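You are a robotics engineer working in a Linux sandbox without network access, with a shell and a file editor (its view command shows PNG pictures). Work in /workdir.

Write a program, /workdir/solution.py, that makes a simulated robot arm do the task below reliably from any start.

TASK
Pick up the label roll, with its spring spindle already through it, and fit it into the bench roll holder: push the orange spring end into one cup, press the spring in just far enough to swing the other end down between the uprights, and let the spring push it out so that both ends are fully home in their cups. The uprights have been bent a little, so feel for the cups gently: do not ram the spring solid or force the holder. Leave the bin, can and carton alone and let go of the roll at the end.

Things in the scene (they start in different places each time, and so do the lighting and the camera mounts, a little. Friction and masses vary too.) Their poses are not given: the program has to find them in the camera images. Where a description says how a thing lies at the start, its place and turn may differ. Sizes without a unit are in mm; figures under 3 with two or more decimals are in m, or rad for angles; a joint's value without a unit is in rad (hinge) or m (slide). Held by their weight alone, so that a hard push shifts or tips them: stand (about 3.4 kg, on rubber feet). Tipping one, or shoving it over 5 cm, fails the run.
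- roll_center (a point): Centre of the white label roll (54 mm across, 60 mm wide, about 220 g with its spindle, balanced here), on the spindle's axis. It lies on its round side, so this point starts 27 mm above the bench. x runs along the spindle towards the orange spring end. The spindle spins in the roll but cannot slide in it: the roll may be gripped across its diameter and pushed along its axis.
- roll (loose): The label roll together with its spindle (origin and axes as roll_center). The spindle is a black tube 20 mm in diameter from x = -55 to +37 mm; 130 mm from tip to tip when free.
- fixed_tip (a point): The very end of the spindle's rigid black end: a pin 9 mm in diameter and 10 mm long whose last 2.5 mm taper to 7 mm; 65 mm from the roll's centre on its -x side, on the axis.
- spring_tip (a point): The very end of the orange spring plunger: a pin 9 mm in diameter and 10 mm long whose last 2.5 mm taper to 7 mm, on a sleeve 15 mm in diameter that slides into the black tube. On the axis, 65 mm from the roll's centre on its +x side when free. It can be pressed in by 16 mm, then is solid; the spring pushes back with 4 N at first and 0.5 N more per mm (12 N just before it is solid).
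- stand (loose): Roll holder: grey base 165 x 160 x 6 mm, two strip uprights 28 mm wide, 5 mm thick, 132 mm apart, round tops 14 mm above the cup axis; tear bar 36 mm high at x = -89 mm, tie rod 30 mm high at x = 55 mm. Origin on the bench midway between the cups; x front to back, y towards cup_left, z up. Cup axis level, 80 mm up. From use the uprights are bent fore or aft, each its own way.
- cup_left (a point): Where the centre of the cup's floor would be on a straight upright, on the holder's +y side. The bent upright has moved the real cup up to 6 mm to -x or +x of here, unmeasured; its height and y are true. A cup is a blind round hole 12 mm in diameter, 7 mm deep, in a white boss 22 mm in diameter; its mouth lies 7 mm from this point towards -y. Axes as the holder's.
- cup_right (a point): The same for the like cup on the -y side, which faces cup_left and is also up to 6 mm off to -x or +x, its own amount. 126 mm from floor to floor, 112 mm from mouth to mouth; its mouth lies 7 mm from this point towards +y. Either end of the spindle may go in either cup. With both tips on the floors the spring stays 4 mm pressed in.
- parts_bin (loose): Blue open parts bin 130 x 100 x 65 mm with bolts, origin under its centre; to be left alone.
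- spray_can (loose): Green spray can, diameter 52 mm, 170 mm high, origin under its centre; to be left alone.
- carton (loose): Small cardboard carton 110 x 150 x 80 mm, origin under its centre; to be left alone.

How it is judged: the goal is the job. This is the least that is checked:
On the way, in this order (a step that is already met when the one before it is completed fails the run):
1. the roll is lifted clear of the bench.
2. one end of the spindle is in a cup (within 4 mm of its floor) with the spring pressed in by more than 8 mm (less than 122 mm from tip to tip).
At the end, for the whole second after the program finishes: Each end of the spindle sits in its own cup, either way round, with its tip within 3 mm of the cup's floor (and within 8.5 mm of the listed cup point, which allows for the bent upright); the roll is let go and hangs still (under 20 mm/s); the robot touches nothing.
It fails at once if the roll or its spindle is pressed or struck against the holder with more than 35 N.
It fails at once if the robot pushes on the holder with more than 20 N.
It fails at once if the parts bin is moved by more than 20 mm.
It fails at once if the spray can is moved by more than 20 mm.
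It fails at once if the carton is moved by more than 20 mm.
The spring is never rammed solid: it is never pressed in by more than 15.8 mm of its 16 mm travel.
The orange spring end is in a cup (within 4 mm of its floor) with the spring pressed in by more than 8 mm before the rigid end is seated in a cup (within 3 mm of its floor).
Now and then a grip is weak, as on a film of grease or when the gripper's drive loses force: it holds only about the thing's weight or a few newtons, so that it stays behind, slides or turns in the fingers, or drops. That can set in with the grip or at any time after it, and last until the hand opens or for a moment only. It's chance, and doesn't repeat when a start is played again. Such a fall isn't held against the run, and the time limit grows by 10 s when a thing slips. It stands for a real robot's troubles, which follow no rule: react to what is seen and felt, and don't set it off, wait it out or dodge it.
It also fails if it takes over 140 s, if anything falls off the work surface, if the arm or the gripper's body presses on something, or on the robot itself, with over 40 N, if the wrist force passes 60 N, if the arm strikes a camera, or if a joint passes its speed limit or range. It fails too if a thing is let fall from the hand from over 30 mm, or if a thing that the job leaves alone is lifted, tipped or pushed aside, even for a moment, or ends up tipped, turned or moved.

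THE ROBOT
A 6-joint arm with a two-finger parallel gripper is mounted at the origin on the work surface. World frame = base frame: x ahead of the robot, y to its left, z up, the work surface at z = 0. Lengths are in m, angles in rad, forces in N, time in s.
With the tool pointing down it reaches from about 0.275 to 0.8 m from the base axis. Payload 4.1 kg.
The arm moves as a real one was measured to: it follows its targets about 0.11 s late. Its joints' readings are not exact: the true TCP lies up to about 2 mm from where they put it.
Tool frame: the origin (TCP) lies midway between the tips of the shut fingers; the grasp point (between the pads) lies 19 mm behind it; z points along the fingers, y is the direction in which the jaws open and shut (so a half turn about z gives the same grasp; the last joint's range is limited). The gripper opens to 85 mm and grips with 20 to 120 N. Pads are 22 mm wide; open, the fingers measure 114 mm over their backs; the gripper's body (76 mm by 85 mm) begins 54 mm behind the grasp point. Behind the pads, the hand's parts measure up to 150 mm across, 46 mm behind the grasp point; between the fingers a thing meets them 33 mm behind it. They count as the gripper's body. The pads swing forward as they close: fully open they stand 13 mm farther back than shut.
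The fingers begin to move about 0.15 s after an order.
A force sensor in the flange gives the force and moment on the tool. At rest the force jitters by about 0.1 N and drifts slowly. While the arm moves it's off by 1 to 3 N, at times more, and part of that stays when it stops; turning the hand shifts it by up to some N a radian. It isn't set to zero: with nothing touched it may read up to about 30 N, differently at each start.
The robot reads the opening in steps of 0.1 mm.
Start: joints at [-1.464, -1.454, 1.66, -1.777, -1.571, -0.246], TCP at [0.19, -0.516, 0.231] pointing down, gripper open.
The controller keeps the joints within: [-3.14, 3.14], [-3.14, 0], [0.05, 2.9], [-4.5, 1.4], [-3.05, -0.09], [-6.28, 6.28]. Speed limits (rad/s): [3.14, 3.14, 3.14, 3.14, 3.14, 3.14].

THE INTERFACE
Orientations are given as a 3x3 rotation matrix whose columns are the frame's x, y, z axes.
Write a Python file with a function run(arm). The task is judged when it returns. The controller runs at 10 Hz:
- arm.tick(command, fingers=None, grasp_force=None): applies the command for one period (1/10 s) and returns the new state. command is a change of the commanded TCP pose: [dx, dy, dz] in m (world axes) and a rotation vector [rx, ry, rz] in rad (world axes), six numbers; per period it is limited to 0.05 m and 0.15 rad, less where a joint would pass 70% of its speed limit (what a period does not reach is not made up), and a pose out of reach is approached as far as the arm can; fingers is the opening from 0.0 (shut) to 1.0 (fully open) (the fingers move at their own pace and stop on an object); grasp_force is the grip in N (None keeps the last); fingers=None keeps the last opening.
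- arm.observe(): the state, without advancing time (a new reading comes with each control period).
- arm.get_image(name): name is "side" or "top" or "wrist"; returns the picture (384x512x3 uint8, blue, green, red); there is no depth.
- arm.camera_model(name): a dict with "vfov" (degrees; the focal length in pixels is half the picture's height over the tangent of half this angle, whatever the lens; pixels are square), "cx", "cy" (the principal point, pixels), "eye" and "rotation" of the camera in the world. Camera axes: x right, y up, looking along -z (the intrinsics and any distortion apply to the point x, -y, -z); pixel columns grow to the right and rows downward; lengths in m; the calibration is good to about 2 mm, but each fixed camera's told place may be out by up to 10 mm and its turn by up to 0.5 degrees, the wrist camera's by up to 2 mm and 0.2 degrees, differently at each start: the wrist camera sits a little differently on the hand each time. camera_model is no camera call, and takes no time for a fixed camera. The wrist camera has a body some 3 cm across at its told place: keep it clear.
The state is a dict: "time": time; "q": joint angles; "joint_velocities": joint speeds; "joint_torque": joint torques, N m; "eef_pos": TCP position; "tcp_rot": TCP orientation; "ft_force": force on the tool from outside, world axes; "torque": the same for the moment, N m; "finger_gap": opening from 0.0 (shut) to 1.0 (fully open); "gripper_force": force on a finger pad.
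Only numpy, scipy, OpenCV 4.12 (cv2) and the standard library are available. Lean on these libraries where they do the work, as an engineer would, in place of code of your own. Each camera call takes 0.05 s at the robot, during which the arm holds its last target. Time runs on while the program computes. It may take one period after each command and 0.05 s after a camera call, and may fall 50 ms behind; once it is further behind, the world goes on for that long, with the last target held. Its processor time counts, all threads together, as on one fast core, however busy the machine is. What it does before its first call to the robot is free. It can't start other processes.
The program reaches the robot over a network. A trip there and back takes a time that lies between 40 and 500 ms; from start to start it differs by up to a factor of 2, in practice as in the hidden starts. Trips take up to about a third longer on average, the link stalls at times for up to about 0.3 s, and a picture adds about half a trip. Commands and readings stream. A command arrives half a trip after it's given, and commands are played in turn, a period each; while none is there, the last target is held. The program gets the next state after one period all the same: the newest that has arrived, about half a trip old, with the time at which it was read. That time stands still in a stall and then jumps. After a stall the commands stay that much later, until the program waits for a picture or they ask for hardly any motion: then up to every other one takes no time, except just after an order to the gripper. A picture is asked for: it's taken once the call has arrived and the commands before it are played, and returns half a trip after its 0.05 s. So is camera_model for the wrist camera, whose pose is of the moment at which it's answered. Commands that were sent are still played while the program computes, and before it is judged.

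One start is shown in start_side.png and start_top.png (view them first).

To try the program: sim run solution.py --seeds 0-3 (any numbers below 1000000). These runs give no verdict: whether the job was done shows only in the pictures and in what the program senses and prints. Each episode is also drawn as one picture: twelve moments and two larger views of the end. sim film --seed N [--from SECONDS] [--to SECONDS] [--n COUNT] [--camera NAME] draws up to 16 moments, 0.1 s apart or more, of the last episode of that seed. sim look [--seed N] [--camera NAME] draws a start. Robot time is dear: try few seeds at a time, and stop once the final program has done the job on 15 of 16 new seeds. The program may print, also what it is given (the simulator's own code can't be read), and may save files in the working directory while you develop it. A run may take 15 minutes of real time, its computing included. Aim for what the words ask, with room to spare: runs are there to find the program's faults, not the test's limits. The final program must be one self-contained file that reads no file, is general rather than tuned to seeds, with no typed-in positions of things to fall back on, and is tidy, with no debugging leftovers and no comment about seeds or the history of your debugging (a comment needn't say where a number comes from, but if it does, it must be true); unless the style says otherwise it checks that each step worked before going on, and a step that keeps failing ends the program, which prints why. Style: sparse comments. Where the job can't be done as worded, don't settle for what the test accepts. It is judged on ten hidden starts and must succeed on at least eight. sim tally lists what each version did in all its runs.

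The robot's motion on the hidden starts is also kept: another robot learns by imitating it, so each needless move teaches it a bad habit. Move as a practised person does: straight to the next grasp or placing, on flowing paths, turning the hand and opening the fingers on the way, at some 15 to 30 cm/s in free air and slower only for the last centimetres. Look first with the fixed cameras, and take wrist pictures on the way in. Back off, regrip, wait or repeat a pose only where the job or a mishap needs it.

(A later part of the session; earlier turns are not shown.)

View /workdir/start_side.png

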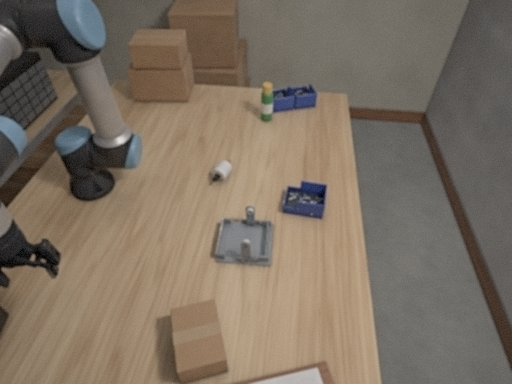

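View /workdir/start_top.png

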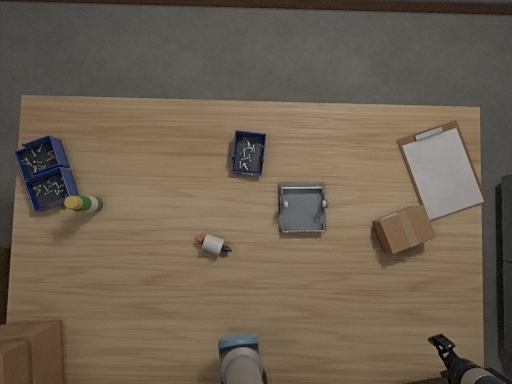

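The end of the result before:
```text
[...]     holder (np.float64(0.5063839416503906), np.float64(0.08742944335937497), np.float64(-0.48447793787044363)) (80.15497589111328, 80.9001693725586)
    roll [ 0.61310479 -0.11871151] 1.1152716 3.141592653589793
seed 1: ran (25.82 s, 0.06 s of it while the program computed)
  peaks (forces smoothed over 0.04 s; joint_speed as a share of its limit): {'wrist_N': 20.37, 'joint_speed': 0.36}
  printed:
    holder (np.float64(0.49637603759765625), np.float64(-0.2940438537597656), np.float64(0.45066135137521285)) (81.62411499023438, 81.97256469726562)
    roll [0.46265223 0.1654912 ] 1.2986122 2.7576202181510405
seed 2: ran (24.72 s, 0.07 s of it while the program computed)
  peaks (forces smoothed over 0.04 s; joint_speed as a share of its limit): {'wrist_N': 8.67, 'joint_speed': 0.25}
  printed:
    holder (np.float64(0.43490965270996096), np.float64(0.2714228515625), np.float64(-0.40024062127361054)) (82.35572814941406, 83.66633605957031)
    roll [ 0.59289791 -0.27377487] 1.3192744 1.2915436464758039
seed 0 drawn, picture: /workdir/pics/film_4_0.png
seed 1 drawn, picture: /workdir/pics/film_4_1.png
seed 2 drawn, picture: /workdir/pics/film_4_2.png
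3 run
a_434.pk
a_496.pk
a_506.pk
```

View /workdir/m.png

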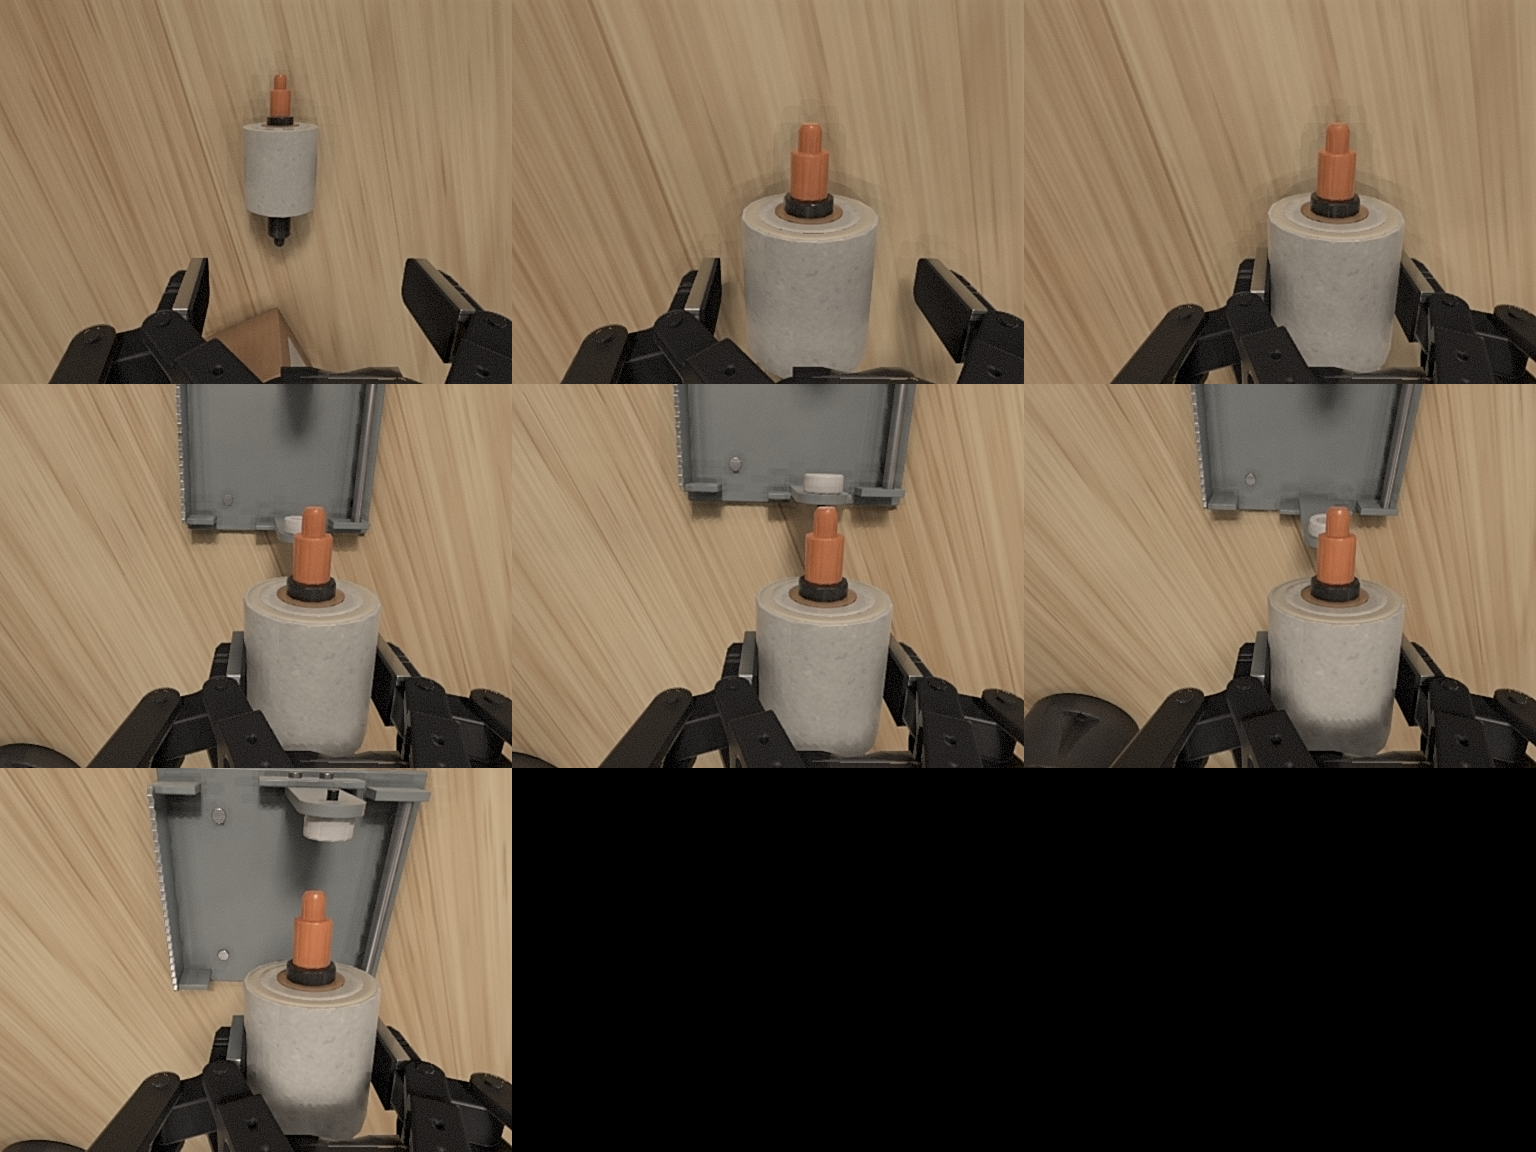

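```bash
cd /workdir; cat > t2.py <<'E'
import pickle,glob,cv2,numpy as np
np.set_printoptions(precision=4,suppress=True,linewidth=200)
rows=[]
for f in sorted(glob.glob('d/a_*')):
    D=pickle.load(open(f,'rb')); P={p['name']:p for p in D['pics']}
    rows.append(np.hstack([cv2.resize(P[n]['img'][:230,220:400] if n!='roll' else P[n]['img'][40:270,190:370],None,fx=2.5,fy=2.5,interpolation=cv2.INTER_CUBIC) for n in ['roll','B','near']]))
    for p in D['pics']:
        s=p['st'];R=s['tcp_rot']
        print(p['name'],s['time'],(s['eef_pos']-p['pose'][:3])*1e3,R.T@(p['m']['eye']-s['eef_pos'])*1e3,s['ft_force'],s['finger_gap']*85,s['gripper_force'],p['m']['vfov'])
cv2.imwrite('m.png',np.vstack(rows))
D=pickle.load(open('d/a_496.pk','rb'))
for p,s in D['log'][40:110]: print(round(s['time'],2),p,s['eef_pos'],s['ft_force'].round(1),round(s['finger_gap']*85,1),round(s['gripper_force'],1))
E
python3 t2.py
```

View /workdir/m.png

```text
roll 5.5583 [-0.0021 -0.0006 -0.0065] [  80.6703  -20.9027 -142.3847] [ -3.5024  -4.9503 -26.1654] 85.03981264637004 0.0 59.319997994765245
low 7.9417 [-0.0027 -0.0045 -0.0051] [  80.674   -20.9043 -142.3833] [ -2.876   -5.1376 -26.6517] 85.03981264637004 0.0 59.319997994765245
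grip 10.325 [ 0.2419 -0.1686  0.4455] [  80.6731  -20.9038 -142.3796] [ -3.164   -4.857  -22.4398] 51.59718969555035 83.07258725166321 59.319997994765245
far 17.0083 [-0.1294 -0.0091 -0.1713] [  80.666   -20.8996 -142.3746] [ -2.7963  -4.9883 -29.3154] 51.59718969555035 83.6500346660614 59.319997994765245
B 18.8833 [-0.1341 -0.0117 -0.1532] [  80.6719  -20.911  -142.3712] [ -2.5938  -4.3127 -29.1758] 51.59718969555035 83.63710284233093 59.319997994765245
fart 20.7667 [-0.1052 -0.0016 -0.1625] [  80.6696  -20.9029 -142.3752] [ -2.4125  -4.906  -29.8791] 51.59718969555035 83.57663869857788 59.319997994765245
near 22.7417 [-0.116  -0.0254 -0.1726] [  80.6709  -20.9046 -142.3831] [ -3.0855  -5.7128 -29.3735] 51.59718969555035 83.5956859588623 59.319997994765245
roll 7.2833 [ 0.0019 -0.0146  0.0118] [  80.6746  -20.8968 -142.3774] [ -3.8162 -13.6826  -7.9031] 85.03981264637004 0.0 59.319997994765245
low 9.4833 [-0.0018 -0.0123  0.007 ] [  80.672   -20.8973 -142.3813] [ -4.2984 -13.2306  -7.1866] 85.03981264637004 0.0 59.319997994765245
grip 11.675 [ 0.075  -0.0357  0.5176] [  80.6716  -20.9011 -142.3778] [-12.8625 -15.3742   8.5695] 52.1943793911007 78.7375545501709 59.319997994765245
far 18.7667 [-0.0984  0.1119 -0.3162] [  80.6643  -20.9062 -142.3851] [ -3.0873  -9.9364 -10.4395] 52.074941451990625 81.99632406234741 59.319997994765245
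B 20.4667 [-0.1069  0.1188 -0.3232] [  80.6687  -20.9037 -142.3797] [ -3.1224 -10.4306 -10.5719] 52.074941451990625 82.0283031463623 59.319997994765245
fart 22.1667 [-0.1114  0.1378 -0.3383] [  80.6698  -20.9085 -142.3658] [ -3.3008 -10.3229 -11.9763] 52.074941451990625 82.47622847557068 59.319997994765245
near 23.9583 [-0.1278  0.1414 -0.2926] [  80.6723  -20.9069 -142.3666] [ -2.5972 -10.3708 -11.7845] 52.074941451990625 82.47482299804688 59.319997994765245
roll 5.9083 [0.0057 0.0048 0.0114] [  80.6725  -20.9075 -142.3785] [ 13.7829   8.3888 -31.5607] 85.03981264637004 0.0 59.319997994765245
low 7.8167 [-0.0003 -0.002   0.0019] [  80.671   -20.8998 -142.3859] [ 14.6803   9.2605 -31.141 ] 85.03981264637004 0.0 59.319997994765245
grip 9.7333 [ 0.3346 -0.1545  0.4257] [  80.6691  -20.9082 -142.3772] [ 15.009    8.27   -27.7473] 52.074941451990625 61.82279348373413 59.319997994765245
far 14.65 [-0.1234 -0.0029 -0.2287] [  80.6754  -20.9035 -142.388 ] [ 14.1235  14.8201 -33.7274] 52.074941451990625 61.53998136520386 59.319997994765245
B 16.0667 [-0.1375 -0.0224 -0.2409] [  80.6643  -20.8993 -142.3935] [ 13.6185  15.5692 -33.7171] 52.074941451990625 61.54075026512146 59.319997994765245
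fart 17.4583 [-0.1223 -0.0423 -0.2111] [  80.6658  -20.8939 -142.3552] [ 14.1625  15.4398 -32.74  ] 52.074941451990625 61.55629277229309 59.319997994765245
near 18.9667 [-0.144  -0.0079 -0.1887] [  80.6711  -20.8975 -142.3704] [ 13.9781  15.9683 -32.2275] 52.074941451990625 61.5560781955719 59.319997994765245
4.96 [ 0.4297  0.0388  0.1479 -3.1176  0.    ] [ 0.3974 -0.0365  0.1593] [ -4.9 -17.8  -8.1] 85.0 0.0
5.07 [ 0.4357  0.0527  0.1458 -3.165   0.    ] [ 0.4051 -0.0188  0.1566] [ -4.5 -16.9  -7.8] 85.0 0.0
5.17 [ 0.4414  0.0659  0.1438 -3.2102  0.    ] [ 0.4119 -0.003   0.1542] [ -4.2 -16.4  -7.6] 85.0 0.0
5.27 [ 0.4468  0.0784  0.142  -3.2531  0.    ] [0.4185 0.0124 0.1519] [ -3.8 -15.7  -9. ] 85.0 0.0
5.37 [ 0.4519  0.0902  0.1402 -3.2934  0.    ] [0.4249 0.0273 0.1497] [ -4.5 -15.9  -7.8] 85.0 0.0
5.47 [ 0.4567  0.1012  0.1385 -3.3311  0.    ] [0.4311 0.0416 0.1475] [ -4.5 -15.5  -8. ] 85.0 0.0
5.57 [ 0.4611  0.1114  0.137  -3.3659  0.    ] [0.437  0.0554 0.1455] [ -2.4 -14.8  -7.1] 85.0 0.0
5.67 [ 0.4651  0.1207  0.1356 -3.3977  0.    ] [0.4426 0.0684 0.1435] [ -4.1 -15.8  -8.2] 85.0 0.0
5.77 [ 0.4687  0.129   0.1344 -3.4264  0.    ] [0.448  0.0808 0.1416] [ -4.6 -14.6  -8.3] 85.0 0.0
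5.87 [ 0.4719  0.1364  0.1332 -3.4518  0.    ] [0.453  0.0924 0.1399] [ -4.2 -14.6  -8.1] 85.0 0.0
5.97 [ 0.4746  0.1428  0.1323 -3.4737  0.    ] [0.4576 0.1032 0.1383] [ -5.8 -14.8  -8.3] 85.0 0.0
6.07 [ 0.477   0.1482  0.1315 -3.4919  0.    ] [0.4619 0.1132 0.1368] [ -3.8 -14.9  -7.1] 85.0 0.0
6.17 [ 0.4788  0.1524  0.1308 -3.5064  0.    ] [0.4658 0.1223 0.1354] [ -4.4 -14.8  -7.8] 85.0 0.0
6.27 [ 0.4801  0.1555  0.1304 -3.5169  0.    ] [0.4693 0.1305 0.1341] [ -4.9 -14.   -7.6] 85.0 0.0
6.37 [ 0.4809  0.1574  0.1301 -3.5234  0.    ] [0.4724 0.1377 0.1331] [ -4.8 -14.1  -8.8] 85.0 0.0
6.47 [ 0.4812  0.158   0.13   -3.5256  0.    ] [0.4751 0.1438 0.1321] [ -4.2 -14.1  -8.6] 85.0 0.0
6.57 [ 0.4812  0.158   0.13   -3.5256  0.    ] [0.4773 0.1489 0.1314] [ -4.5 -13.2  -8. ] 85.0 0.0
6.67 [ 0.4812  0.158   0.13   -3.5256  0.    ] [0.479  0.1529 0.1308] [ -4.8 -13.9  -7.1] 85.0 0.0
7.77 [ 0.4807  0.1582  0.1267 -3.5256  0.    ] [0.4812 0.158  0.13  ] [ -4.1 -13.7  -7.9] 85.0 0.0
7.87 [ 0.4793  0.1588  0.1176 -3.5256  0.    ] [0.4812 0.158  0.13  ] [ -4.  -13.7  -7.7] 85.0 0.0
7.96 [ 0.4772  0.1596  0.1043 -3.5256  0.    ] [0.4812 0.158  0.13  ] [ -4.1 -13.9  -8.2] 85.0 0.0
8.06 [ 0.4747  0.1606  0.0881 -3.5256  0.    ] [0.4812 0.158  0.13  ] [ -4.2 -13.6  -7.6] 85.0 0.0
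8.17 [ 0.4719  0.1617  0.0705 -3.5256  0.    ] [0.4811 0.1581 0.1289] [ -3.8 -13.7  -7.5] 85.0 0.0
8.27 [ 0.4692  0.1629  0.0529 -3.5256  0.    ] [0.4804 0.1584 0.1239] [ -5.  -13.7  -7.4] 85.0 0.0
8.37 [ 0.4667  0.1639  0.0367 -3.5256  0.    ] [0.4789 0.159  0.114 ] [ -4.9 -13.5  -6.3] 85.0 0.0
8.47 [ 0.4646  0.1647  0.0234 -3.5256  0.    ] [0.4768 0.1599 0.1003] [ -4.2 -13.5  -7.5] 85.0 0.0
8.57 [ 0.4632  0.1653  0.0143 -3.5256  0.    ] [0.4743 0.1609 0.084 ] [ -4.3 -13.5  -8.1] 85.0 0.0
8.67 [ 0.4627  0.1655  0.011  -3.5256  0.    ] [0.4716 0.162  0.0665] [ -5.  -13.3  -8. ] 85.0 0.0
8.77 [ 0.4627  0.1655  0.011  -3.5256  0.    ] [0.4688 0.1631 0.0494] [ -3.5 -13.3  -7.8] 85.0 0.0
8.86 [ 0.4627  0.1655  0.011  -3.5256  0.    ] [0.4665 0.164  0.0353] [ -4.5 -14.3  -7.1] 85.0 0.0
9.95 [ 0.4627  0.1655  0.011  -3.5256  0.    ] [0.4627 0.1655 0.011 ] [ -4.5 -13.4  -7.3] 85.0 0.0
10.06 [ 0.4627  0.1655  0.011  -3.5256  0.    ] [0.4627 0.1655 0.011 ] [ -4.4 -13.4  -7.4] 85.0 0.0
10.16 [ 0.4627  0.1655  0.011  -3.5256  0.    ] [0.4626 0.1655 0.011 ] [ -4.3 -13.6  -7.4] 85.0 0.0
10.26 [ 0.4627  0.1655  0.011  -3.5256  0.    ] [0.4626 0.1655 0.011 ] [ -4.3 -13.2  -7.5] 85.0 0.0
10.36 [ 0.4627  0.1655  0.011  -3.5256  0.    ] [0.4627 0.1655 0.011 ] [ -4.5 -13.3  -7.4] 85.0 0.0
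10.45 [ 0.4627  0.1655  0.011  -3.5256  0.    ] [0.4626 0.1655 0.011 ] [ -4.2 -13.2  -7.3] 77.3 0.0
10.56 [ 0.4627  0.1655  0.011  -3.5256  0.    ] [0.4626 0.1653 0.011 ] [ -4.9 -16.7  -5.4] 62.3 1.4
10.66 [ 0.4627  0.1655  0.011  -3.5256  0.    ] [0.4628 0.1655 0.0114] [-14.8 -15.1  10.8] 52.2 78.5
10.76 [ 0.4627  0.1655  0.011  -3.5256  0.    ] [0.4627 0.1655 0.0115] [-13.4 -15.2   8.5] 52.2 78.7
10.86 [ 0.4627  0.1655  0.011  -3.5256  0.    ] [0.4627 0.1655 0.0115] [-13.  -15.2   8.5] 52.2 78.7
10.96 [ 0.4627  0.1655  0.011  -3.5256  0.    ] [0.4627 0.1655 0.0115] [-12.9 -14.9   8.5] 52.2 78.7
11.06 [ 0.4627  0.1655  0.011  -3.5256  0.    ] [0.4627 0.1655 0.0115] [-13.1 -15.2   8.4] 52.2 78.7
12.16 [ 0.4627  0.1655  0.0142 -3.5256  0.    ] [0.4627 0.1655 0.0115] [-12.9 -15.1   8.6] 52.2 78.7
12.26 [ 0.4627  0.1655  0.0231 -3.5256  0.    ] [0.4627 0.1655 0.0115] [-13.1 -15.1   8.6] 52.2 78.7
12.36 [ 0.4627  0.1655  0.0364 -3.5256  0.    ] [0.4627 0.1655 0.0115] [-13.  -15.    8.5] 52.2 78.7
12.46 [ 0.4627  0.1655  0.0528 -3.5256  0.    ] [0.4627 0.1655 0.0115] [-13.2 -15.4   8.5] 52.2 78.7
12.56 [ 0.4627  0.1655  0.071  -3.5256  0.    ] [0.4625 0.1655 0.0122] [ -3.9 -13.7 -10.7] 52.1 82.1
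12.66 [ 0.4627  0.1655  0.09   -3.5256  0.    ] [0.4623 0.1655 0.0168] [ -4.7 -13.4 -10.7] 52.1 82.1
12.76 [ 0.4627  0.1655  0.1082 -3.5256  0.    ] [0.4624 0.1655 0.0264] [ -5.4 -13.7 -10.2] 52.1 82.1
12.86 [ 0.4627  0.1655  0.1246 -3.5256  0.    ] [0.4625 0.1655 0.0402] [ -4.6 -13.3 -11.5] 52.1 82.1
12.96 [ 0.4627  0.1655  0.1379 -3.5256  0.    ] [0.4626 0.1655 0.0568] [ -3.6 -12.8 -10.1] 52.1 82.1
13.06 [ 0.4627  0.1655  0.1468 -3.5256  0.    ] [0.4627 0.1655 0.0751] [ -4.6 -13.  -11.2] 52.1 82.1
13.16 [ 0.4627  0.1655  0.15   -3.5256  0.    ] [0.4627 0.1655 0.0937] [ -5.3 -13.2 -10.7] 52.1 82.1
13.26 [ 0.4627  0.1655  0.15   -3.5256  0.    ] [0.4628 0.1655 0.1114] [ -3.7 -12.7 -11.3] 52.1 82.1
13.36 [ 0.4627  0.1655  0.15   -3.5256  0.    ] [0.4627 0.1655 0.1269] [ -4.  -13.5 -10.6] 52.1 82.1
13.46 [ 0.4627  0.1655  0.15   -3.5256  0.    ] [0.4627 0.1655 0.139 ] [ -4.3 -13.8 -10.2] 52.1 82.1
13.56 [ 0.4627  0.1655  0.15   -3.5256  0.    ] [0.4627 0.1655 0.1465] [ -4.3 -13.7 -10.1] 52.1 82.1
13.66 [ 0.4627  0.1655  0.15   -3.5256  0.    ] [0.4626 0.1655 0.1493] [ -4.1 -13.5 -10.6] 52.1 82.1
13.76 [ 0.4628  0.1646  0.15   -3.5267  0.    ] [0.4625 0.1655 0.1498] [ -4.4 -13.2 -11. ] 52.1 82.1
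13.86 [ 0.4632  0.162   0.1501 -3.5302  0.    ] [0.4625 0.1655 0.1498] [ -4.2 -12.9 -11.5] 52.1 82.1
13.96 [ 0.4638  0.1577  0.1503 -3.5358  0.    ] [0.4625 0.1655 0.1498] [ -4.4 -13.1 -11.4] 52.1 82.1
14.06 [ 0.4646  0.1519  0.1505 -3.5435  0.    ] [0.4625 0.1655 0.1498] [ -4.1 -13.  -11.6] 52.1 82.1
14.16 [ 0.4657  0.1446  0.1507 -3.5531  0.    ] [0.4625 0.1651 0.1498] [ -4.2 -12.8 -10.9] 52.1 82.1
14.26 [ 0.467   0.1359  0.1511 -3.5646  0.    ] [0.4627 0.1638 0.1499] [ -4.5 -13.4 -10.4] 52.1 82.1
14.36 [ 0.4684  0.1259  0.1514 -3.5777  0.    ] [0.4632 0.1608 0.15  ] [ -5.1 -13.  -10.6] 52.1 82.1
14.46 [ 0.4701  0.1147  0.1518 -3.5925  0.    ] [0.4639 0.1562 0.1501] [ -4.8 -12.1 -11.4] 52.1 82.1
14.56 [ 0.4719  0.1023  0.1523 -3.6088  0.    ] [0.4648 0.15   0.1503] [ -4.5 -12.  -10.9] 52.1 82.1
14.66 [ 0.4738  0.0889  0.1527 -3.6265  0.    ] [0.4659 0.1425 0.1506] [ -4.2 -13.  -10.7] 52.1 82.1
14.76 [ 0.4759  0.0745  0.1533 -3.6454  0.    ] [0.4672 0.1335 0.1509] [ -4.1 -12.3 -10.9] 52.1 82.1
14.86 [ 0.4782  0.0593  0.1538 -3.6656  0.    ] [0.4687 0.1232 0.1513] [ -4.4 -12.8  -9.9] 52.1 82.0
```

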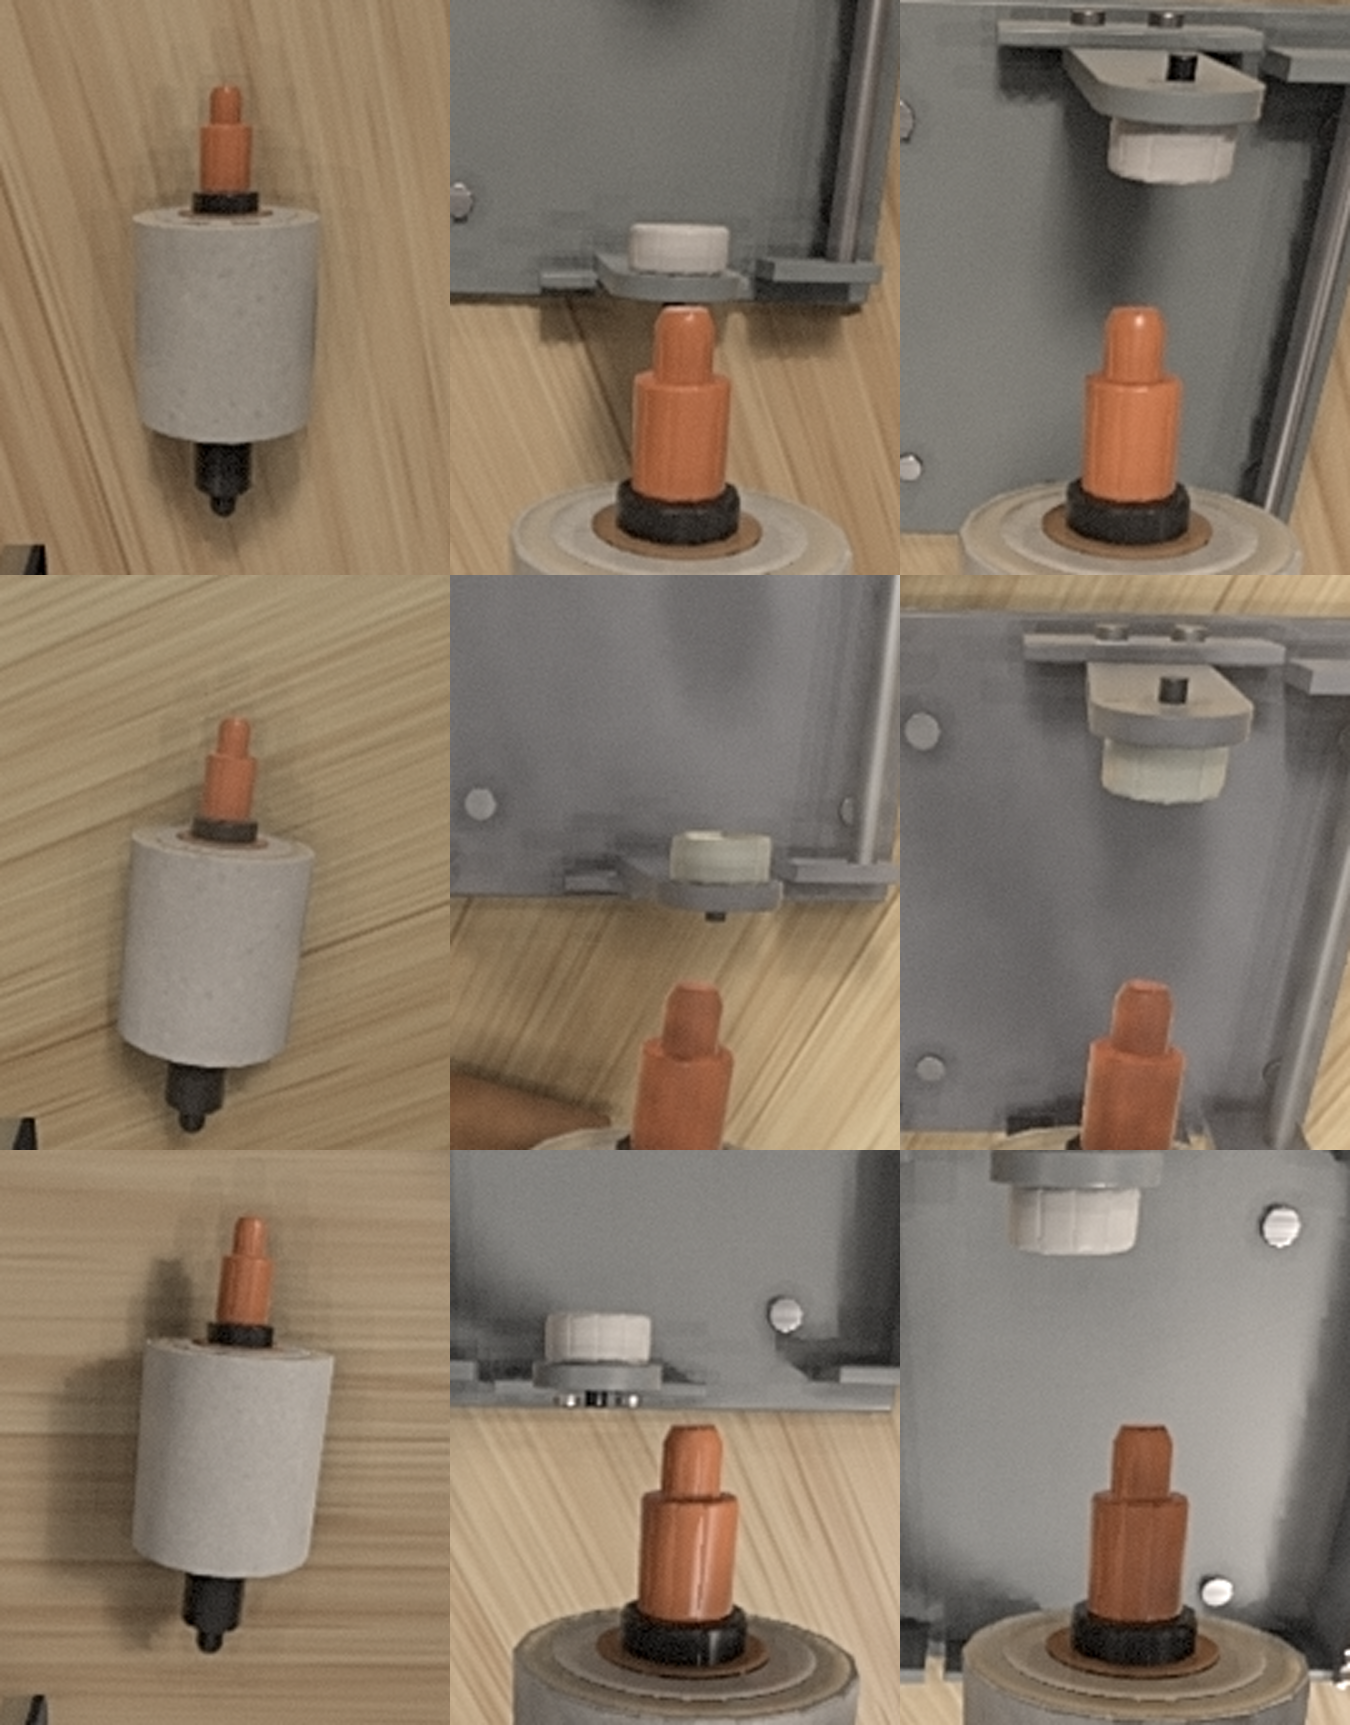

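```bash
cd /workdir; cat > vis.py <<'E'
"""Fit the label roll into the bench roll holder."""
import cv2
import numpy as np
from scipy import ndimage, optimize
from scipy.spatial.transform import Rotation

MM = 1e-3
UP = np.array([0.0, 0.0, 1.0])
FLIP = np.diag([1.0, -1.0, -1.0])

ROLL_RADIUS = 27 * MM
HALF_LENGTH = 65 * MM
CUP_HEIGHT = 80 * MM
CUP_DEPTH = 7 * MM
MOUTH_SPAN = 112 * MM


# A pose is [x, y, z, yaw, pitch]; positive pitch lowers the spring end.

def frame(pose):
    cy, sy, cp, sp = np.cos(pose[3]), np.sin(pose[3]), np.cos(pose[4]), np.sin(pose[4])
    return np.array([[cy * cp, -sy, cy * sp], [sy * cp, cy, sy * sp], [-sp, 0.0, cp]])


def axis(pose):
    return frame(pose)[:, 0]


def heading(yaw):
    return np.array([np.cos(yaw), np.sin(yaw), 0.0])


def wrap(angle):
    return (angle + np.pi) % (2 * np.pi) - np.pi


def pose_along(point, direction):
    return np.r_[point, np.arctan2(direction[1], direction[0]),
                 np.arctan2(-direction[2], np.hypot(*direction[:2]))]


def shifted(pose, offset):
    return np.r_[pose[:3] + offset, pose[3:]]


# ---------------------------------------------------------------- vision

class View:
    """A picture with its camera."""

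    def __init__(self, image, model):
        self.image = image
        self.focal = image.shape[0] / 2 / np.tan(np.radians(model["vfov"]) / 2)
        self.centre = np.array([model["cx"], model["cy"]])
        self.eye = np.asarray(model["eye"])
        self.rot = np.asarray(model["rotation"]) @ FLIP
        colour = cv2.cvtColor(image, cv2.COLOR_BGR2YCrCb).astype(np.float32) * np.float32([1, 2, 2])
        colour = cv2.GaussianBlur(colour, (0, 0), 0.7)
        self.grad = [cv2.Sobel(colour, -1, dx, 1 - dx, scale=1 / 8) for dx in (1, 0)]

    def project(self, points):
        local = (points - self.eye) @ self.rot
        return self.centre + self.focal * local[..., :2] / local[..., 2:]

    def plan(self, origin, shape, step, height):
        """The picture laid on a level plane; rows run along x, columns along y."""
        grid = np.moveaxis(np.indices(shape), 0, -1) * step + origin
        points = np.dstack([grid, np.full(shape, height)])
        return sample(self.image, self.project(points)).astype(np.float32)

    def contrast(self, pixels, normals):
        gx, gy = (sample(g, pixels) for g in self.grad)
        return np.linalg.norm(gx * normals[:, None, :1] + gy * normals[:, None, 1:], axis=-1)


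def sample(image, pixels):
    return cv2.remap(image, pixels.astype(np.float32), None, cv2.INTER_LINEAR)


def colour_maps(plan):
    """Brightness relative to the bench, warmth (red over blue) and redness (red over green)."""
    blue, green, red = cv2.split(cv2.GaussianBlur(plan, (0, 0), 1))
    seen = plan.any(axis=2)
    light = blue + green + red
    warm = (red - blue) / (red + blue + 10)
    redness = (red - green) / (red + green + 30)
    return light / np.median(light[seen]), warm, redness


BENCH_ORIGIN, BENCH_SHAPE, BENCH_STEP = np.array([0.15, -0.65]), (370, 650), 2 * MM


def spot_holder(view):
    """Centre and yaw of the grey square base, or None."""
    light, warm, _ = colour_maps(view.plan(BENCH_ORIGIN, BENCH_SHAPE, BENCH_STEP, 15 * MM))
    grey = ((warm < np.median(warm) - 0.09) & (light > 0.05)).astype(np.uint8)
    grey = cv2.morphologyEx(grey, cv2.MORPH_OPEN, cv2.getStructuringElement(cv2.MORPH_ELLIPSE, (21, 21)))
    found = []
    for contour in cv2.findContours(grey, cv2.RETR_EXTERNAL, cv2.CHAIN_APPROX_NONE)[0]:
        centre, size, angle = cv2.minAreaRect(contour[:, 0, ::-1].copy())
        misfit = np.abs(np.array(size) * BENCH_STEP - 164 * MM).max()
        if misfit < 22 * MM and cv2.contourArea(contour) > 0.85 * size[0] * size[1]:
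            found.append((misfit, BENCH_ORIGIN + BENCH_STEP * np.array(centre), np.radians((angle + 45) % 90 - 45)))
    return min(found, key=lambda f: f[0])[1:] if found else None


def spot_roll(view, height=ROLL_RADIUS):
    """Rough pose of a level roll, from its orange end, white body and black end; or None."""
    light, warm, redness = colour_maps(view.plan(BENCH_ORIGIN, BENCH_SHAPE, BENCH_STEP, height + 6 * MM))
    orange = cv2.morphologyEx(cv2.blur(redness, (3, 3)), cv2.MORPH_TOPHAT, np.ones((15, 15)))
    white = np.clip((0.13 - np.abs(warm)) / 0.07, 0, 1) * np.clip((light - 0.45) / 0.45, 0, 1.2)
    peaks = np.argwhere((orange == ndimage.maximum_filter(orange, 9)) & (orange > 0.035) & (light > 0.3))
    if not len(peaks):
        return None
    peaks = peaks[np.argsort(-orange[tuple(peaks.T)])[:40]]
    peaks = (peaks[:, None] + 2 * (np.argwhere(np.ones((3, 3))) - 1)).reshape(-1, 2)
    yaws = np.radians(np.arange(0, 360, 4))
    ahead = np.c_[np.cos(yaws), np.sin(yaws)]
    centres = peaks[:, None] - ahead * 49 * MM / BENCH_STEP

    def mean(image, along, across):
        offsets = [ahead * a + ahead[:, ::-1] * [-b, b] for a in along for b in across]
        return np.mean([sample(image, (centres + o * MM / BENCH_STEP)[..., ::-1]) for o in offsets], axis=0)

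    body = mean(white, (-22, 0, 20), (-20, 0, 20))
    tail = 1 - mean(light, (-44, -52), (0,)) / (mean(light, (-15, 10), (-10, 10)) + 0.05)
    score = (np.minimum(mean(orange, (43, 49, 55), (0,)), 0.12) / 0.12) * body ** 2 * np.clip(tail + 0.3, 0, 1)
    i, j = np.unravel_index(score.argmax(), score.shape)
    spot_roll.score = score[i, j]
    if score[i, j] < 0.12:
        return None
    return np.r_[BENCH_ORIGIN + BENCH_STEP * centres[i, j], height, yaws[j], 0.0]


class Outline:
    """Edge points on coaxial cylinders; positions and radii in mm, angles measured from the camera's side."""

    def __init__(self, view, pose):
        self.view = view
        offset = view.eye - pose[:3]
        self.eye_x = offset @ axis(pose) / MM
        self.eye_r = np.linalg.norm(np.cross(offset, axis(pose))) / MM
        self.rows = []

    def sides(self, start, end, radius, count, sliding=False):
        for sign in (-1, 1):
            for x in np.linspace(start, end, count):
                self.rows.append((x, radius, sign * np.arccos(radius / self.eye_r), 0, sliding))

    def arc(self, x, radius, degrees, sliding=False):
        self.rows += [(x, radius, angle, 1, sliding) for angle in np.radians(degrees)]

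    def project(self, pose, squeeze=0.0, normals=False):
        x, radius, angle, is_arc, sliding = (c[:, None] for c in np.array(self.rows, float).T)
        along = axis(pose)
        side = np.cross(along, self.view.eye - pose[:3])
        side /= np.linalg.norm(side)
        near = np.cross(side, along)
        points = (pose[:3] + (x * MM - sliding * squeeze) * along
                  + radius * MM * (np.cos(angle) * near + np.sin(angle) * side))
        pixels = self.view.project(points)
        if not normals:
            return pixels
        tangent = np.where(is_arc, np.cos(angle) * side - np.sin(angle) * near, along)
        step = self.view.project(points + 0.1 * MM * tangent) - pixels
        return pixels, step[:, ::-1] * [1, -1] / np.linalg.norm(step, axis=1, keepdims=True)


def roll_outline(view, pose, squeeze, plunger=True):
    edges = Outline(view, pose)
    near, far = np.linspace(-65, 65, 9), np.linspace(115, 245, 9)
    out = 55 - squeeze / MM
    edges.sides(-24, 28, 27, 14)
    edges.arc(30, 27, np.linspace(-70, 70, 14))
    edges.sides(31.5, 36, 10, 3)
    edges.arc(30, 10, near)
    edges.arc(37, 7.5, near)
    edges.sides(55 - max(out - 40, 1.5), 54, 7.5, int(max(2, (out - 38) / 2)), True)
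    if edges.eye_x > 45:
        edges.arc(30, 27, np.r_[95:146:10, -145:-94:10])
    if plunger:
        edges.sides(56.5, 62, 4.5, 5, True)
        edges.arc(65, 3.5, far[1:-1] if edges.eye_x > 65 else near[1:-1], True)
    if edges.eye_r > 170:
        edges.arc(-30, 27, np.linspace(-70, 70, 12))
        edges.sides(-54, -46, 10, 4)
        edges.arc(-65, 3.5, near[2:-2])
    return edges


def boss_outline(view, pose):
    """The boss and its upright's round top; the pose is the mouth's centre, pointing into the cup."""
    edges = Outline(view, pose)
    edges.arc(0, 11, np.linspace(-70, 70, 18))
    edges.sides(1.2, 7.5, 11, 8)
    if edges.eye_x < 25:
        edges.arc(10, 11, np.linspace(-60, 60, 8))
    else:
        edges.arc(10, 14, np.linspace(-60, 60, 8))
    edges.arc(15, 14, np.linspace(-60, 60, 8))
    return edges


def snap(view, outline, state, spread, reaches):
    """Fit state = [pose, squeeze] to the picture's edges, within a prior spread about its start.

    Returns the state and the share of the edge points that found an edge."""
    start, spread = np.array(state, float), np.array(spread, float)
    free = np.flatnonzero(spread)
    expand = np.eye(len(start))[:, free] * spread[free]
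    x = np.zeros(len(free))
    for reach in reaches:
        state = start + expand @ x
        edges = outline(state)
        pixels, normals = edges.project(state[:5], state[5], normals=True)
        steps = np.arange(-reach, reach + 0.1, 0.25)
        contrast = view.contrast(pixels[:, None] + steps[:, None] * normals[:, None], normals)
        peak = contrast == ndimage.maximum_filter1d(contrast, 5, axis=1)
        peak[:, [0, -1]] = False
        merit = peak * np.sqrt(contrast) * np.exp(-0.5 * (steps / reach) ** 2)
        best = merit.argmax(axis=1)
        weight = np.clip(merit.max(axis=1) ** 2 / 5, 0, 1)
        target = pixels + steps[best, None] * normals

        def gaps(x):
            state = start + expand @ x
            return np.sum((edges.project(state[:5], state[5]) - target) * normals, axis=1)

        x = optimize.least_squares(lambda x: np.r_[weight * gaps(x), 0.5 * x], x, loss="soft_l1",
                                   f_scale=reach / 5, diff_step=None, max_nfev=4).x
    return start + expand @ x, np.mean((np.abs(gaps(x)) < 0.8) & (weight > 0.4))


def slide(view, edges, state, reach):
    """Shift the state, at its height, to where the outline best covers the picture's edges."""
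    pixels, normals = edges.project(state[:5], state[5], normals=True)
    moves = np.array([edges.project(shifted(state[:5], MM * d), state[5]) - pixels for d in np.eye(3)[:2]])
    span = np.arange(-reach / MM, reach / MM + 0.1, max(0.6, reach / MM / 24))
    shifts = np.stack(np.meshgrid(span, span), -1).reshape(-1, 2)
    contrast = view.contrast(pixels[:, None] + np.einsum("sd,dpc->psc", shifts, moves), normals)
    score = np.mean(contrast / (contrast + 5), axis=0)
    return shifted(state, np.r_[shifts[score.argmax()] * MM, 0])


def fit_mouth(view, guess, yaw, reach):
    """Centre of the cup mouth near a guess, the cup opening away from the given yaw; or None."""
    state = np.r_[guess[:2], CUP_HEIGHT, yaw, 0, 0]
    state = slide(view, boss_outline(view, state[:5]), state, reach)
    state, share = snap(view, lambda s: boss_outline(view, s[:5]), state, [3 * MM, 3 * MM, 0, 0, 0, 0], (2, 1.5))
    return state, share


def fit_lying_roll(view, guess):
    state = np.r_[guess, 0]
    outline = lambda s: roll_outline(view, s[:5], 0)
    state = slide(view, outline(state), state, 8 * MM)
    return snap(view, outline, state, [9 * MM, 9 * MM, 3 * MM, 0.2, 0.01, 0], (6, 4, 2, 1.5))
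E
cat > t3.py <<'E'
import pickle,glob,time
from vis import *
np.set_printoptions(precision=2,suppress=True,linewidth=200)
def draw(v,items,box,k=3):
    x0,y0,x1,y1=box
    im=cv2.resize(v.image[y0:y1,x0:x1],None,fx=k,fy=k,interpolation=cv2.INTER_CUBIC)
    for px in items:
        for p in px: cv2.circle(im,tuple(np.round((p-[x0,y0]+.5)*k-.5).astype(int)),1,(0,255,0),-1)
    return im
if __name__=='__main__':
  rows=[]
  for f in sorted(glob.glob('d/a_*')):
    D=pickle.load(open(f,'rb')); P={p['name']:p for p in D['pics']}
    t=time.time();top=View(*D['top']); H=spot_holder(top); r0=spot_roll(top); print(f,H,r0,spot_roll.score,time.time()-t)
    t=time.time();v=View(P['roll']['img'],P['roll']['m']); r=spot_roll(v); print(r,spot_roll.score); s,q=fit_lying_roll(v,r); print(s*1e3,q,time.time()-t)
    ims=[draw(v,[roll_outline(v,s[:5],0).project(s[:5])],(190,40,370,320))]
    c=np.r_[H[0]+s[:2]-r0[:2],0]
    for n in ['low','grip','far','B','fart','near']:
        p=P[n];v=View(p['img'],p['m']); hp=p['pose']; F=frame(hp)
        if n in('low','grip'):
            g=s
        else: g=np.r_[hp[:3]+F@loc,hp[3]+dy,hp[4],0]
        t=time.time()
        o=lambda s: roll_outline(v,s[:5],s[5])
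        g=slide(v,o(g),g,10*MM)
        g,q=snap(v,o,g,[9*MM,9*MM,5*MM,.2,.1,0],(6,4,2,1.5))
        loc=F.T@(g[:3]-hp[:3]); dy=wrap(g[3]-hp[3])
        print(n,'loc',loc*1e3,np.degrees([dy,g[4]-hp[4]]),round(q,2),round(time.time()-t,3),g[:3]*1e3)
        it=[o(g).project(g[:5])]
        if n in('B','near'):
            y=hp[3]+(np.pi if n=='B' else 0); t=time.time()
            m,q=fit_mouth(v,c+heading(y)*.056,y,15*MM); print('  mouth',frame([0,0,0,hp[3],0]).T@(m[:3]-c)*1e3,q,time.time()-t)
            it.append(boss_outline(v,m[:5]).project(m[:5]))
            ims.append(draw(v,it,(220,0,400,280)))
    rows.append(np.hstack(ims))
  cv2.imwrite('m.png',np.vstack(rows[1:]))
E
python3 t3.py
```

View /workdir/m.png

```text
d/a_434.pk (array([0.43, 0.27]), np.float64(-0.40187074217684804)) [ 0.59 -0.27  0.03  1.33  0.  ] 0.79754186 0.10747361183166504
[ 0.59 -0.27  0.03  1.26  0.  ] 0.74244934
[ 590.17 -273.46   25.71 1312.59   -0.78    0.  ] 0.7867647058823529 0.08747529983520508
low loc [-0.11  4.07 15.25] [0.83 0.22] 0.72 0.043 [ 588.95 -272.76   26.25]
grip loc [-0.36 -2.13 14.54] [0.75 0.06] 0.69 0.046 [ 594.85 -274.71   25.54]
far loc [ 0.59 -1.6  14.37] [ 0.98 -1.02] 0.61 0.043 [393.76 170.04 184.37]
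B loc [ 0.33 -1.59 14.58] [0.38 2.43] 0.73 0.042 [381.95 142.18 144.58]
  mouth [-61.14 -10.5   80.  ] 0.66 0.01828169822692871
fart loc [ 0.24 -1.71 14.3 ] [0.33 2.5 ] 0.78 0.043 [402.84 191.21 183.84]
near loc [ 0.23 -1.73 13.99] [0.37 2.29] 0.74 0.046 [426.2  246.38 133.54]
  mouth [ 51.67 -12.59  80.  ] 0.82 0.018825531005859375
d/a_496.pk (array([ 0.5 , -0.29]), np.float64(0.4497596383196256)) [0.46 0.16 0.03 2.72 0.  ] 1.0512449 0.07021141052246094
[0.48 0.15 0.03 2.65 0.  ] 1.1865251
[ 474.5   153.85   25.54 2669.94   19.71    0.  ] 0.7352941176470589 0.07418656349182129
low loc [-14.2    6.9   16.01] [-5.16  1.34] 0.67 0.043 [473.23 153.77  27.01]
grip loc [-15.63   0.84  14.63] [-4.05  1.68] 0.63 0.043 [476.83 158.86  25.63]
far loc [-14.79   1.11  14.39] [-3.82 -0.45] 0.5 0.042 [ 549.73 -406.86  184.39]
B loc [-16.15   0.83  13.08] [-3.96  0.14] 0.61 0.043 [ 563.64 -434.96  143.08]
  mouth [-56.96 -14.66  80.  ] 0.7 0.01846599578857422
fart loc [-15.02   0.33  12.54] [-3.44 -1.08] 0.63 0.042 [ 540.34 -385.66  185.75]
near loc [-14.49   0.51  13.05] [-3.14 -1.68] 0.66 0.042 [ 513.76 -331.15  136.12]
  mouth [55.87 -6.43 80.  ] 0.8 0.018322229385375977
d/a_506.pk (array([0.51, 0.09]), np.float64(-0.48447793787044363)) [ 0.61 -0.12  0.03  3.14  0.  ] 0.9042139 0.07152509689331055
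[ 0.61 -0.12  0.03  3.07  0.  ] 1.210027
[ 608.14 -120.38   27.08 3070.37   11.21    0.  ] 0.75 0.07557892799377441
low loc [ 5.16  1.49 15.65] [-4.71  2.61] 0.79 0.043 [ 607.94 -120.2    26.65]
grip loc [ 4.62 -1.47 14.3 ] [-0.87  2.04] 0.71 0.046 [ 608.49 -117.24   25.3 ]
far loc [ 5.29 -1.83 15.81] [-0.33  2.12] 0.74 0.043 [553.53 180.94 185.81]
B loc [ 5.35 -1.79 15.95] [-0.2   1.64] 0.71 0.043 [567.51 207.42 145.95]
  mouth [-55.46  14.62  80.  ] 0.8 0.01821136474609375
fart loc [ 5.22 -2.12 15.45] [0.19 0.76] 0.71 0.043 [542.35 160.33 183.77]
near loc [ 5.25 -2.14 15.38] [0.23 0.65] 0.66 0.042 [514.38 107.22 133.69]
  mouth [58.11 12.95 80.  ] 0.64 0.01782989501953125
```

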